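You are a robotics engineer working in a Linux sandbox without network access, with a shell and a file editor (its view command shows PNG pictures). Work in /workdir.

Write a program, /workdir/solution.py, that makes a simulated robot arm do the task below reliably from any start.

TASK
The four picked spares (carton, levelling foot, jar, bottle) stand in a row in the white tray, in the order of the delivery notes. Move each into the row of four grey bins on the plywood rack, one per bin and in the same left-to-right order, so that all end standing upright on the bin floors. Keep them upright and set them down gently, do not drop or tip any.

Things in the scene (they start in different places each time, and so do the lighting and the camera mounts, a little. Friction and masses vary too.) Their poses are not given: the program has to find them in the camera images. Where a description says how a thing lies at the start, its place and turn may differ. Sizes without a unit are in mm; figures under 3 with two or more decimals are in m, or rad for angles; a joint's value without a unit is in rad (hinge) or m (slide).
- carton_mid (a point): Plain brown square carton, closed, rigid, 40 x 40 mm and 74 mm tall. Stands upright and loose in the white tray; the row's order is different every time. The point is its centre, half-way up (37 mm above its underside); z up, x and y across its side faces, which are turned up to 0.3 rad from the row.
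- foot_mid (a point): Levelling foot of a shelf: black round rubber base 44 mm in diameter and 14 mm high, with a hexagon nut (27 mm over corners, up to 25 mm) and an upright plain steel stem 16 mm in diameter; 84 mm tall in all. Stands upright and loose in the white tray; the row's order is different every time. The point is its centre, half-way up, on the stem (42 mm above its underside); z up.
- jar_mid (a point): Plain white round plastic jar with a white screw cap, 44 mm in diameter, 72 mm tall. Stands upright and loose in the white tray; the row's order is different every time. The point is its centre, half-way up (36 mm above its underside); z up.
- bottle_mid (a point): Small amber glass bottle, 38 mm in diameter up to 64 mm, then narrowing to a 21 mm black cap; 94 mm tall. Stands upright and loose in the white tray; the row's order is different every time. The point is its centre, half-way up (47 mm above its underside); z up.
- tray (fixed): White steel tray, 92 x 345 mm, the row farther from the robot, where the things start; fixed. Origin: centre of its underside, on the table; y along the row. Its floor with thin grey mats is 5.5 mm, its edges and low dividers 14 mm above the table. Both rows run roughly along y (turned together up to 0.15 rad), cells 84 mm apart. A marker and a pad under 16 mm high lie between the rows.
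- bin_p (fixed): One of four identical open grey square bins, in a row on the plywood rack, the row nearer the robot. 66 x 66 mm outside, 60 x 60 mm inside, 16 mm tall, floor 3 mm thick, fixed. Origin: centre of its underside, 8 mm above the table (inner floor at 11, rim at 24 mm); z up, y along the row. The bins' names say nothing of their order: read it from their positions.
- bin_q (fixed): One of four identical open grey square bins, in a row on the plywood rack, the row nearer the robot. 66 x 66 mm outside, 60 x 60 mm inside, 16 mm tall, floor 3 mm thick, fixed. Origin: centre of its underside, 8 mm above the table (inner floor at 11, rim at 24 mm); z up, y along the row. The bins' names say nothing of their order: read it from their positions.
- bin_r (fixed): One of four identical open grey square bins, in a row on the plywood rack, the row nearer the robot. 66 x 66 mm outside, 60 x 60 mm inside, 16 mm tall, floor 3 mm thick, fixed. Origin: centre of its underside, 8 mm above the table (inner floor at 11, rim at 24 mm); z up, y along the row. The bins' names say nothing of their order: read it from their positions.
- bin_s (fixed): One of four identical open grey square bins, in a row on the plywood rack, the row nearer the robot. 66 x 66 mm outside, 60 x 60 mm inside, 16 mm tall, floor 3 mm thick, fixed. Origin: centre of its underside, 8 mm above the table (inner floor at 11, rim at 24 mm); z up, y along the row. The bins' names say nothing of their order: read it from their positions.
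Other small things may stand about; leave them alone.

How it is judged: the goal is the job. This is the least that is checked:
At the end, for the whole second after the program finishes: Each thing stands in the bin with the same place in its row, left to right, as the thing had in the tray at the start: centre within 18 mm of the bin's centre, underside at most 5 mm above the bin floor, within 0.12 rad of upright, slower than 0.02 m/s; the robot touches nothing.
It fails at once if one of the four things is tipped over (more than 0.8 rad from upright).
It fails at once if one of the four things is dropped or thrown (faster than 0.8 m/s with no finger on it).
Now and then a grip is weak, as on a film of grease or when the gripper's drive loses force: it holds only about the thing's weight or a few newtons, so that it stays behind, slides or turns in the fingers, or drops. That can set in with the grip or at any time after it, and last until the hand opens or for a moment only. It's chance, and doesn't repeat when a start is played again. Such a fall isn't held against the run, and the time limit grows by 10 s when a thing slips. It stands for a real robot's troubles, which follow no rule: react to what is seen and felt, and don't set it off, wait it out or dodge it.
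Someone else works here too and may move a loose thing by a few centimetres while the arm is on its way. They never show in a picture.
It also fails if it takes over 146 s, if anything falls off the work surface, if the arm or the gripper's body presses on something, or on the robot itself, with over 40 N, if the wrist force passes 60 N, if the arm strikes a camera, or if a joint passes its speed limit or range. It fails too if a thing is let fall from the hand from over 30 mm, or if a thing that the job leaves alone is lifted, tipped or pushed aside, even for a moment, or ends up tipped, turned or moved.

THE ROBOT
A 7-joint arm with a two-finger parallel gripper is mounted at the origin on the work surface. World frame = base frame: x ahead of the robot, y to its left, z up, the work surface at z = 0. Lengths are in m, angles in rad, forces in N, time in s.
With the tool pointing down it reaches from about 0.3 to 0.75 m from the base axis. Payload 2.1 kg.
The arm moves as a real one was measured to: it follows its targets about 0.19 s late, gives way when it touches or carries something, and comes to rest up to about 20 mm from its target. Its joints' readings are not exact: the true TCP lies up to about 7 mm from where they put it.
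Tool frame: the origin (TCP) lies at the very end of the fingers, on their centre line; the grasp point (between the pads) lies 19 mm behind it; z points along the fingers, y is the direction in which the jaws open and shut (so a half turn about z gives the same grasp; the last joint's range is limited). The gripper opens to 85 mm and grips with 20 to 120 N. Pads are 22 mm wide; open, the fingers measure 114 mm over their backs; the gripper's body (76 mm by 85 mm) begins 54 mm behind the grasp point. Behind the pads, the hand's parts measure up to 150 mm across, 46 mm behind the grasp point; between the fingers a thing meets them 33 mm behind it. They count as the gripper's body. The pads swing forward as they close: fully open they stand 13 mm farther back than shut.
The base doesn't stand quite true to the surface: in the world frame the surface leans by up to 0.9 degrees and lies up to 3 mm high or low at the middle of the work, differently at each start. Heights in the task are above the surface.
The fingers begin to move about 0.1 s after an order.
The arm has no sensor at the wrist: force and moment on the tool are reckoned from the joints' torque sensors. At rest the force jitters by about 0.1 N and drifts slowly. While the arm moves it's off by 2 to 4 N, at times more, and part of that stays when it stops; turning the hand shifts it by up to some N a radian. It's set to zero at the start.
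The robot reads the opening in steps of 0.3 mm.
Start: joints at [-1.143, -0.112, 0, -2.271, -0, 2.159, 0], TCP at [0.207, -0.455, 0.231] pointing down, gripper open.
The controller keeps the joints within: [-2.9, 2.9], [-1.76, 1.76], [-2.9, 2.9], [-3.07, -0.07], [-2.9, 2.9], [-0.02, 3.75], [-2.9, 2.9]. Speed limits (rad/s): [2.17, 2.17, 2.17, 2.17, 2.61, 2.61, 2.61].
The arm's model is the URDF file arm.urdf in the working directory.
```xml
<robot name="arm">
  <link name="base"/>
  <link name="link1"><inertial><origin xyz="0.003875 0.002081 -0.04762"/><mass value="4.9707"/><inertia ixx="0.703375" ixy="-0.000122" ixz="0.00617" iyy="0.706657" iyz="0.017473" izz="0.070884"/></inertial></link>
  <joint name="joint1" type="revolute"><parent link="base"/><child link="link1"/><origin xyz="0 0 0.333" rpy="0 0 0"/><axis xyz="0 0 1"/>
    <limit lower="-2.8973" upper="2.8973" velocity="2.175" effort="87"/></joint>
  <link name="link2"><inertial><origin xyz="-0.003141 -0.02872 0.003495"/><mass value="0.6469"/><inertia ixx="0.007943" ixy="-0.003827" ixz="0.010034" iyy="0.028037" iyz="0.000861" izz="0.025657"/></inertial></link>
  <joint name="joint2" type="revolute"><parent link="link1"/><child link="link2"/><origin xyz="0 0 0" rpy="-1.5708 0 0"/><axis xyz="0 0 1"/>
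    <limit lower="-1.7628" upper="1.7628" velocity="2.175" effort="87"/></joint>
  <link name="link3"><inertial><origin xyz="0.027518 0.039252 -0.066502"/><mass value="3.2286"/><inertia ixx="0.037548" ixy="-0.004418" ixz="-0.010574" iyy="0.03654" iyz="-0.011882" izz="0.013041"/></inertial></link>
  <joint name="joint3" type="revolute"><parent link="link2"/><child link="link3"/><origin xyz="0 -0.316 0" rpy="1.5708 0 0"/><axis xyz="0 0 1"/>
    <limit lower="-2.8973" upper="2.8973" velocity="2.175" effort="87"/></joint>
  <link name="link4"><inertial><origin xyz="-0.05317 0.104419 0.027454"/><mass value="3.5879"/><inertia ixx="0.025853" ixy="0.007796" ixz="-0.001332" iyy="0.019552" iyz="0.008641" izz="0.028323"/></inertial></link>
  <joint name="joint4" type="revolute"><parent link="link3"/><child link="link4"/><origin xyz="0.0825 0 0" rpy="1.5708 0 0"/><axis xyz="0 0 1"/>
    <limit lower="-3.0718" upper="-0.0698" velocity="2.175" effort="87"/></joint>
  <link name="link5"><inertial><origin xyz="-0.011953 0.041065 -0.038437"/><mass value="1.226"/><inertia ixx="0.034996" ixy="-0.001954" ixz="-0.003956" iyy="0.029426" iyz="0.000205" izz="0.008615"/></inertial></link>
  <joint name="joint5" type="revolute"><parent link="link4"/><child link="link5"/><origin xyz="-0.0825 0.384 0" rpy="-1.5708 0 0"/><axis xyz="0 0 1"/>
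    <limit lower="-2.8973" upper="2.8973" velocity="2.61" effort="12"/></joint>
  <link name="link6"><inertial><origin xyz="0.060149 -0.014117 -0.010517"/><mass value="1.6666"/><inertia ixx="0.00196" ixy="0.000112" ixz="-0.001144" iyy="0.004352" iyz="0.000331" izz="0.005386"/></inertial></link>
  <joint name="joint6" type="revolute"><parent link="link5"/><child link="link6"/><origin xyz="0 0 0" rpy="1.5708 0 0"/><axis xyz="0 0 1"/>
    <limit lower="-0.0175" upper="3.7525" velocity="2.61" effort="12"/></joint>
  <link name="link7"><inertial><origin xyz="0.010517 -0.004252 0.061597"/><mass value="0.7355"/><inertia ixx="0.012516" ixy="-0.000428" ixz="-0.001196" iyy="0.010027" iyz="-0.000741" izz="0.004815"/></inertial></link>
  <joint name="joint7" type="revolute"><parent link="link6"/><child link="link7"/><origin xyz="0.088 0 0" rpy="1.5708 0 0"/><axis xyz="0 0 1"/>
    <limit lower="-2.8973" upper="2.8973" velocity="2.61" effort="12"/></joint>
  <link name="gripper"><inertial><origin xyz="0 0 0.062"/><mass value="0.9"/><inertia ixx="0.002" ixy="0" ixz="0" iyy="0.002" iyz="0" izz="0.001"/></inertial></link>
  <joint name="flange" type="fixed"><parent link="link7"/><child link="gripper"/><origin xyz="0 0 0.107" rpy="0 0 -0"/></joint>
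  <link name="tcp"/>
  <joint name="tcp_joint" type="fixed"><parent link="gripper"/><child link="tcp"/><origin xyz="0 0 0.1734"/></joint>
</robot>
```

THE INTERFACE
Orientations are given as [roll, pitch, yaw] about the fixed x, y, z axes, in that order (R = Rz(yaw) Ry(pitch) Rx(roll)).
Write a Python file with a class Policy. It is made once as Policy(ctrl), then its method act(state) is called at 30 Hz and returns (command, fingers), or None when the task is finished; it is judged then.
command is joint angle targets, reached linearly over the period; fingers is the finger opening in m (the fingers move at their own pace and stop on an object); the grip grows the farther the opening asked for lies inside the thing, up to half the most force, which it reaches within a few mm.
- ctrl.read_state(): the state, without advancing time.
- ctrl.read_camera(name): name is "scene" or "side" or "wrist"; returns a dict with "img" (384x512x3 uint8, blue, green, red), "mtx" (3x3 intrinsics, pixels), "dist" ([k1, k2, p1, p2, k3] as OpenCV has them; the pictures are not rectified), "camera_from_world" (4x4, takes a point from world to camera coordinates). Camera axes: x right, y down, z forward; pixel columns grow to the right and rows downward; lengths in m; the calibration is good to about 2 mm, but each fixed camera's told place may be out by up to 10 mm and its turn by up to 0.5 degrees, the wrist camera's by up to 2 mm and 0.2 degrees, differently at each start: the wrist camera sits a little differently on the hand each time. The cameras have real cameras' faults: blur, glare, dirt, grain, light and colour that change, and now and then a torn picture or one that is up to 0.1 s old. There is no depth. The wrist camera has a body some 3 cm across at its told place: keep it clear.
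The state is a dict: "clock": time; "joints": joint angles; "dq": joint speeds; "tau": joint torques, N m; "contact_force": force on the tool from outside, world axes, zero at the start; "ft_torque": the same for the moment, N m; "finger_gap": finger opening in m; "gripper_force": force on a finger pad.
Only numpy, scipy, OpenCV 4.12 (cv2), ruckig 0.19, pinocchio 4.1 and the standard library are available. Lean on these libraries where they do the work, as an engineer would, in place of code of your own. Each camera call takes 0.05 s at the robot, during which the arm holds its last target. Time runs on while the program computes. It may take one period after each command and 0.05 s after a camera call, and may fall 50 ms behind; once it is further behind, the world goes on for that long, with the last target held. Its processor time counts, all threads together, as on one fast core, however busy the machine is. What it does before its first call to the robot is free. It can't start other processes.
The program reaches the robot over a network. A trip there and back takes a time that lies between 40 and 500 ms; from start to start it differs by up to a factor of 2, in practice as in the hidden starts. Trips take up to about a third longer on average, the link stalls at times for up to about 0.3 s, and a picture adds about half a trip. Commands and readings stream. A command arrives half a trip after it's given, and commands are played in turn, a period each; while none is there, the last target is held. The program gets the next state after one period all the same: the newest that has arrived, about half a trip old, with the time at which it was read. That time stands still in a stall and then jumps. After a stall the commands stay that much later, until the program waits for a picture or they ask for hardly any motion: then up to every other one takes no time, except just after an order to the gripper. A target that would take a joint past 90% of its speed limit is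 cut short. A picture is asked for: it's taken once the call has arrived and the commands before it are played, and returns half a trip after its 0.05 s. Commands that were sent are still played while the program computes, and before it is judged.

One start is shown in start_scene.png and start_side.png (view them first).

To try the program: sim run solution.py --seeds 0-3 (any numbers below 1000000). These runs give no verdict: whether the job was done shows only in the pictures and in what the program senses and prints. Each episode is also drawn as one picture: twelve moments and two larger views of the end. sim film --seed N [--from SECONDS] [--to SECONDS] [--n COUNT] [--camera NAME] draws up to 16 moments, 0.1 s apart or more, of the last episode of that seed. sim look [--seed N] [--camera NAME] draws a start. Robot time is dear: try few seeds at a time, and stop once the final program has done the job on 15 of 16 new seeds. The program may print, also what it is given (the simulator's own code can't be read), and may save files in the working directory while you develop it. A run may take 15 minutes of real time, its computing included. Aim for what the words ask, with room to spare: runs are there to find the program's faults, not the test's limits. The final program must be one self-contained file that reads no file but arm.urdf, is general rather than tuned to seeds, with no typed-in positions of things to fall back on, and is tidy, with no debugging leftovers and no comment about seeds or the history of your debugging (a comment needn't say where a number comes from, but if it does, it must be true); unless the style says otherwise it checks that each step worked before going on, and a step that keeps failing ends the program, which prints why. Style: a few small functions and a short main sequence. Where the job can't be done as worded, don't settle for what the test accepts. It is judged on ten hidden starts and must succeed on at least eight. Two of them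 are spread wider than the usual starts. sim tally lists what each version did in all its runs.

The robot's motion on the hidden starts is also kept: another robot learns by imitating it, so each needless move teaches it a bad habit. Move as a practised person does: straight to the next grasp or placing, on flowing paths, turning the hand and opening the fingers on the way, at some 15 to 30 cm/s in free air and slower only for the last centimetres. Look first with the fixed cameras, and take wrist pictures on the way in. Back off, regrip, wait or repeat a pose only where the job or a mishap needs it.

View /workdir/start_scene.png

View /workdir/start_side.png

```bash
cd /workdir; ls -la; sim --help; sim run --help; sim look --help; sim film --help; nproc; python3 -V; python3 -c "import matplotlib"
```

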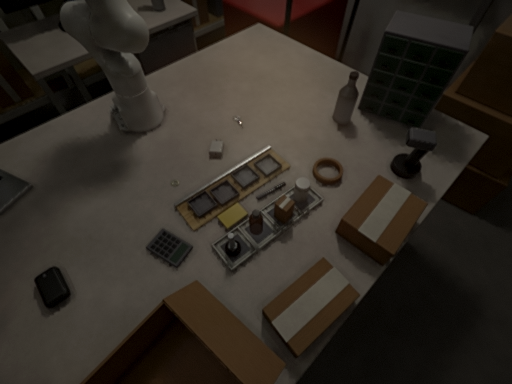

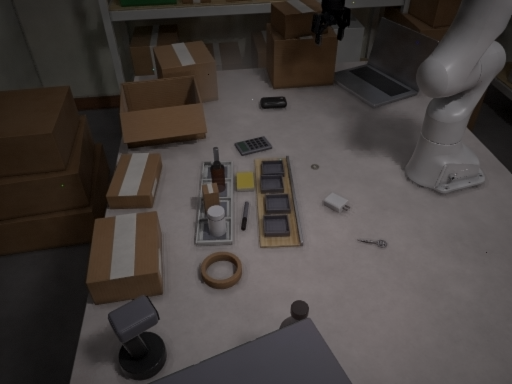

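```text
total 424
drwxr-xr-x  3 agent agent   4096 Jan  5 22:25 .
drwxr-xr-x 23 root  root    4096 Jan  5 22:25 ..
-rw-r--r--  1 agent agent   3563 Jan  1  1970 arm.urdf
drwxr-xr-x  2 agent agent   4096 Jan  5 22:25 pics
-rw-r--r--  1 agent agent 225265 Jan  1  1970 start_scene.png
-rw-r--r--  1 agent agent 190648 Jan  1  1970 start_side.png
usage: sim [-h] {run,look,film,tally} ...

positional arguments:
  {run,look,film,tally}

options:
  -h, --help            show this help message and exit
usage: sim run [-h] [--seeds SEEDS] [--film] program

positional arguments:
  program

options:
  -h, --help     show this help message and exit
  --seeds SEEDS
  --film
usage: sim look [-h] [--seed SEED] [--camera CAMERA]

options:
  -h, --help       show this help message and exit
  --seed SEED
  --camera CAMERA
usage: sim film [-h] [--seed SEED] [--from START] [--to STOP] [--n N]
                [--camera CAMERA]

options:
  -h, --help       show this help message and exit
  --seed SEED
  --from START
  --to STOP
  --n N
  --camera CAMERA
4
Python 3.13.15
Traceback (most recent call last):
  File "<string>", line 1, in <module>
    import matplotlib
ModuleNotFoundError: No module named 'matplotlib'
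```

```bash
cd /workdir; mkdir -p data; cat > grab.py <<'E'
import numpy as np, pickle, time, os
class Policy:
    def __init__(s, ctrl):
        s.c=ctrl
    def act(s, st):
        d={}
        for n in ("scene","side","wrist"):
            d[n]=s.c.read_camera(n); print(n, s.c.read_state()['clock'])
        d['state']=st
        np.set_printoptions(precision=4,suppress=True)
        for n in ("scene","side","wrist"):
            print(n,d[n]['mtx'].ravel(),d[n]['dist'],np.linalg.inv(d[n]['camera_from_world']), d[n].keys())
        print(st)
        pickle.dump(d,open('data/start_%d.pkl'%time.time_ns(),'wb'))
        return None
E
time sim run grab.py --seeds 0-1; ls data pics; sim look --seed 3 --camera wrist; sim tally
```

```text
seed 0: ran (2.1 s)
  peaks (forces smoothed over 0.04 s; joint_speed as a share of its limit): {'wrist_N': 0.04, 'joint_speed': 0.0}
  printed:
    scene 0.1917
    side 0.45
    wrist 0.725
    scene [281.3867   0.     259.212    0.     281.3867 188.0547   0.       0.
       1.    ] [0. 0. 0. 0. 0.] [[ 0.6904  0.5865 -0.4236  0.8966]
     [ 0.7234 -0.5532  0.413  -0.2813]
     [ 0.0079 -0.5916 -0.8062  0.73  ]
     [ 0.      0.      0.      1.    ]] dict_keys(['img', 'mtx', 'dist', 'camera_from_world'])
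    side [428.224   0.    255.5     0.    428.224 191.5     0.      0.      1.   ] [0. 0. 0. 0. 0.] [[-0.9964  0.036  -0.0768  0.6477]
     [ 0.0822  0.6319 -0.7707  0.9299]
     [ 0.0208 -0.7742 -0.6326  0.782 ]
     [ 0.      0.      0.      1.    ]] dict_keys(['img', 'mtx', 'dist', 'camera_from_world'])
    wrist [266.9867   0.     255.5      0.     270.7733 191.5      0.       0.
       1.    ] [-0.0428 -0.001   0.      0.      0.    ] [[ 0.9101  0.4005  0.1063  0.1636]
     [ 0.4144 -0.8798 -0.2329 -0.4033]
     [ 0.0002  0.256  -0.9667  0.3729]
     [ 0.      0.      0.      1.    ]] dict_keys(['img', 'mtx', 'dist', 'camera_from_world'])
    {'clock': 0.0, 'joints': array([-1.143 , -0.109 ,  0.    , -2.27  , -0.    ,  2.1593,  0.    ]), 'dq': array([-0.0008, -0.0004, -0.0007, -0.0002,  0.0001,  0.0013,  0.0003]), 'tau': array([ -0.1056, -26.3072,  -0.2022,  22.6722,   0.5847,   2.5207,
            -0.0442]), 'contact_force': array([0., 0., 0.]), 'ft_torque': array([-0.002 , -0.0013, -0.003 ]), 'gripper_force': 0.0, 'finger_gap': 0.08539799999999999}
seed 1: ran (2.0 s)
  peaks (forces smoothed over 0.04 s; joint_speed as a share of its limit): {'wrist_N': 0.06, 'joint_speed': 0.0}
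  printed:
    scene 0.175
    side 0.4083
    wrist 0.6417
    scene [281.3867   0.     259.212    0.     281.3867 188.0547   0.       0.
       1.    ] [0. 0. 0. 0. 0.] [[ 0.7138  0.5436 -0.4416  0.9094]
     [ 0.7003 -0.5552  0.4487 -0.2949]
     [-0.0013 -0.6295 -0.777   0.6838]
     [ 0.      0.      0.      1.    ]] dict_keys(['img', 'mtx', 'dist', 'camera_from_world'])
    side [428.224   0.    255.5     0.    428.224 191.5     0.      0.      1.   ] [0. 0. 0. 0. 0.] [[-0.9934  0.0749 -0.0874  0.657 ]
     [ 0.115   0.6244 -0.7726  0.9509]
     [-0.0033 -0.7775 -0.6288  0.7849]
     [ 0.      0.      0.      1.    ]] dict_keys(['img', 'mtx', 'dist', 'camera_from_world'])
    wrist [266.9867   0.     255.5      0.     270.7733 191.5      0.       0.
       1.    ] [-0.0428 -0.001   0.      0.      0.    ] [[ 0.9101  0.4005  0.1063  0.1636]
     [ 0.4144 -0.8798 -0.2329 -0.4033]
     [ 0.0002  0.256  -0.9667  0.3729]
     [ 0.      0.      0.      1.    ]] dict_keys(['img', 'mtx', 'dist', 'camera_from_world'])
    {'clock': 0.0, 'joints': array([-1.143 , -0.109 ,  0.    , -2.27  ,  0.    ,  2.1593, -0.    ]), 'dq': array([-0.0009, -0.0002,  0.001 ,  0.    ,  0.0006,  0.0009,  0.0008]), 'tau': array([  0.2935, -26.369 ,   0.2396,  22.6664,   0.6041,   2.5201,
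            -0.0457]), 'contact_force': array([0., 0., 0.]), 'ft_torque': array([ 0.0029, -0.0067,  0.002 ]), 'gripper_force': 0.0, 'finger_gap': 0.08539799999999999}
2 run
data:
start_1799187926825599318.pkl
start_1799187927625305436.pkl

pics:
picture: /workdir/pics/look_1.png
version 1, grab.py: 2 runs, on seeds 0-1; peak wrist force 0 N, highest fall 0 mm, largest shift of a thing to be left alone 0 mm
The program as it stands hasn't run.

real	0m6.671s
user	0m0.034s
sys	0m0.013s
```

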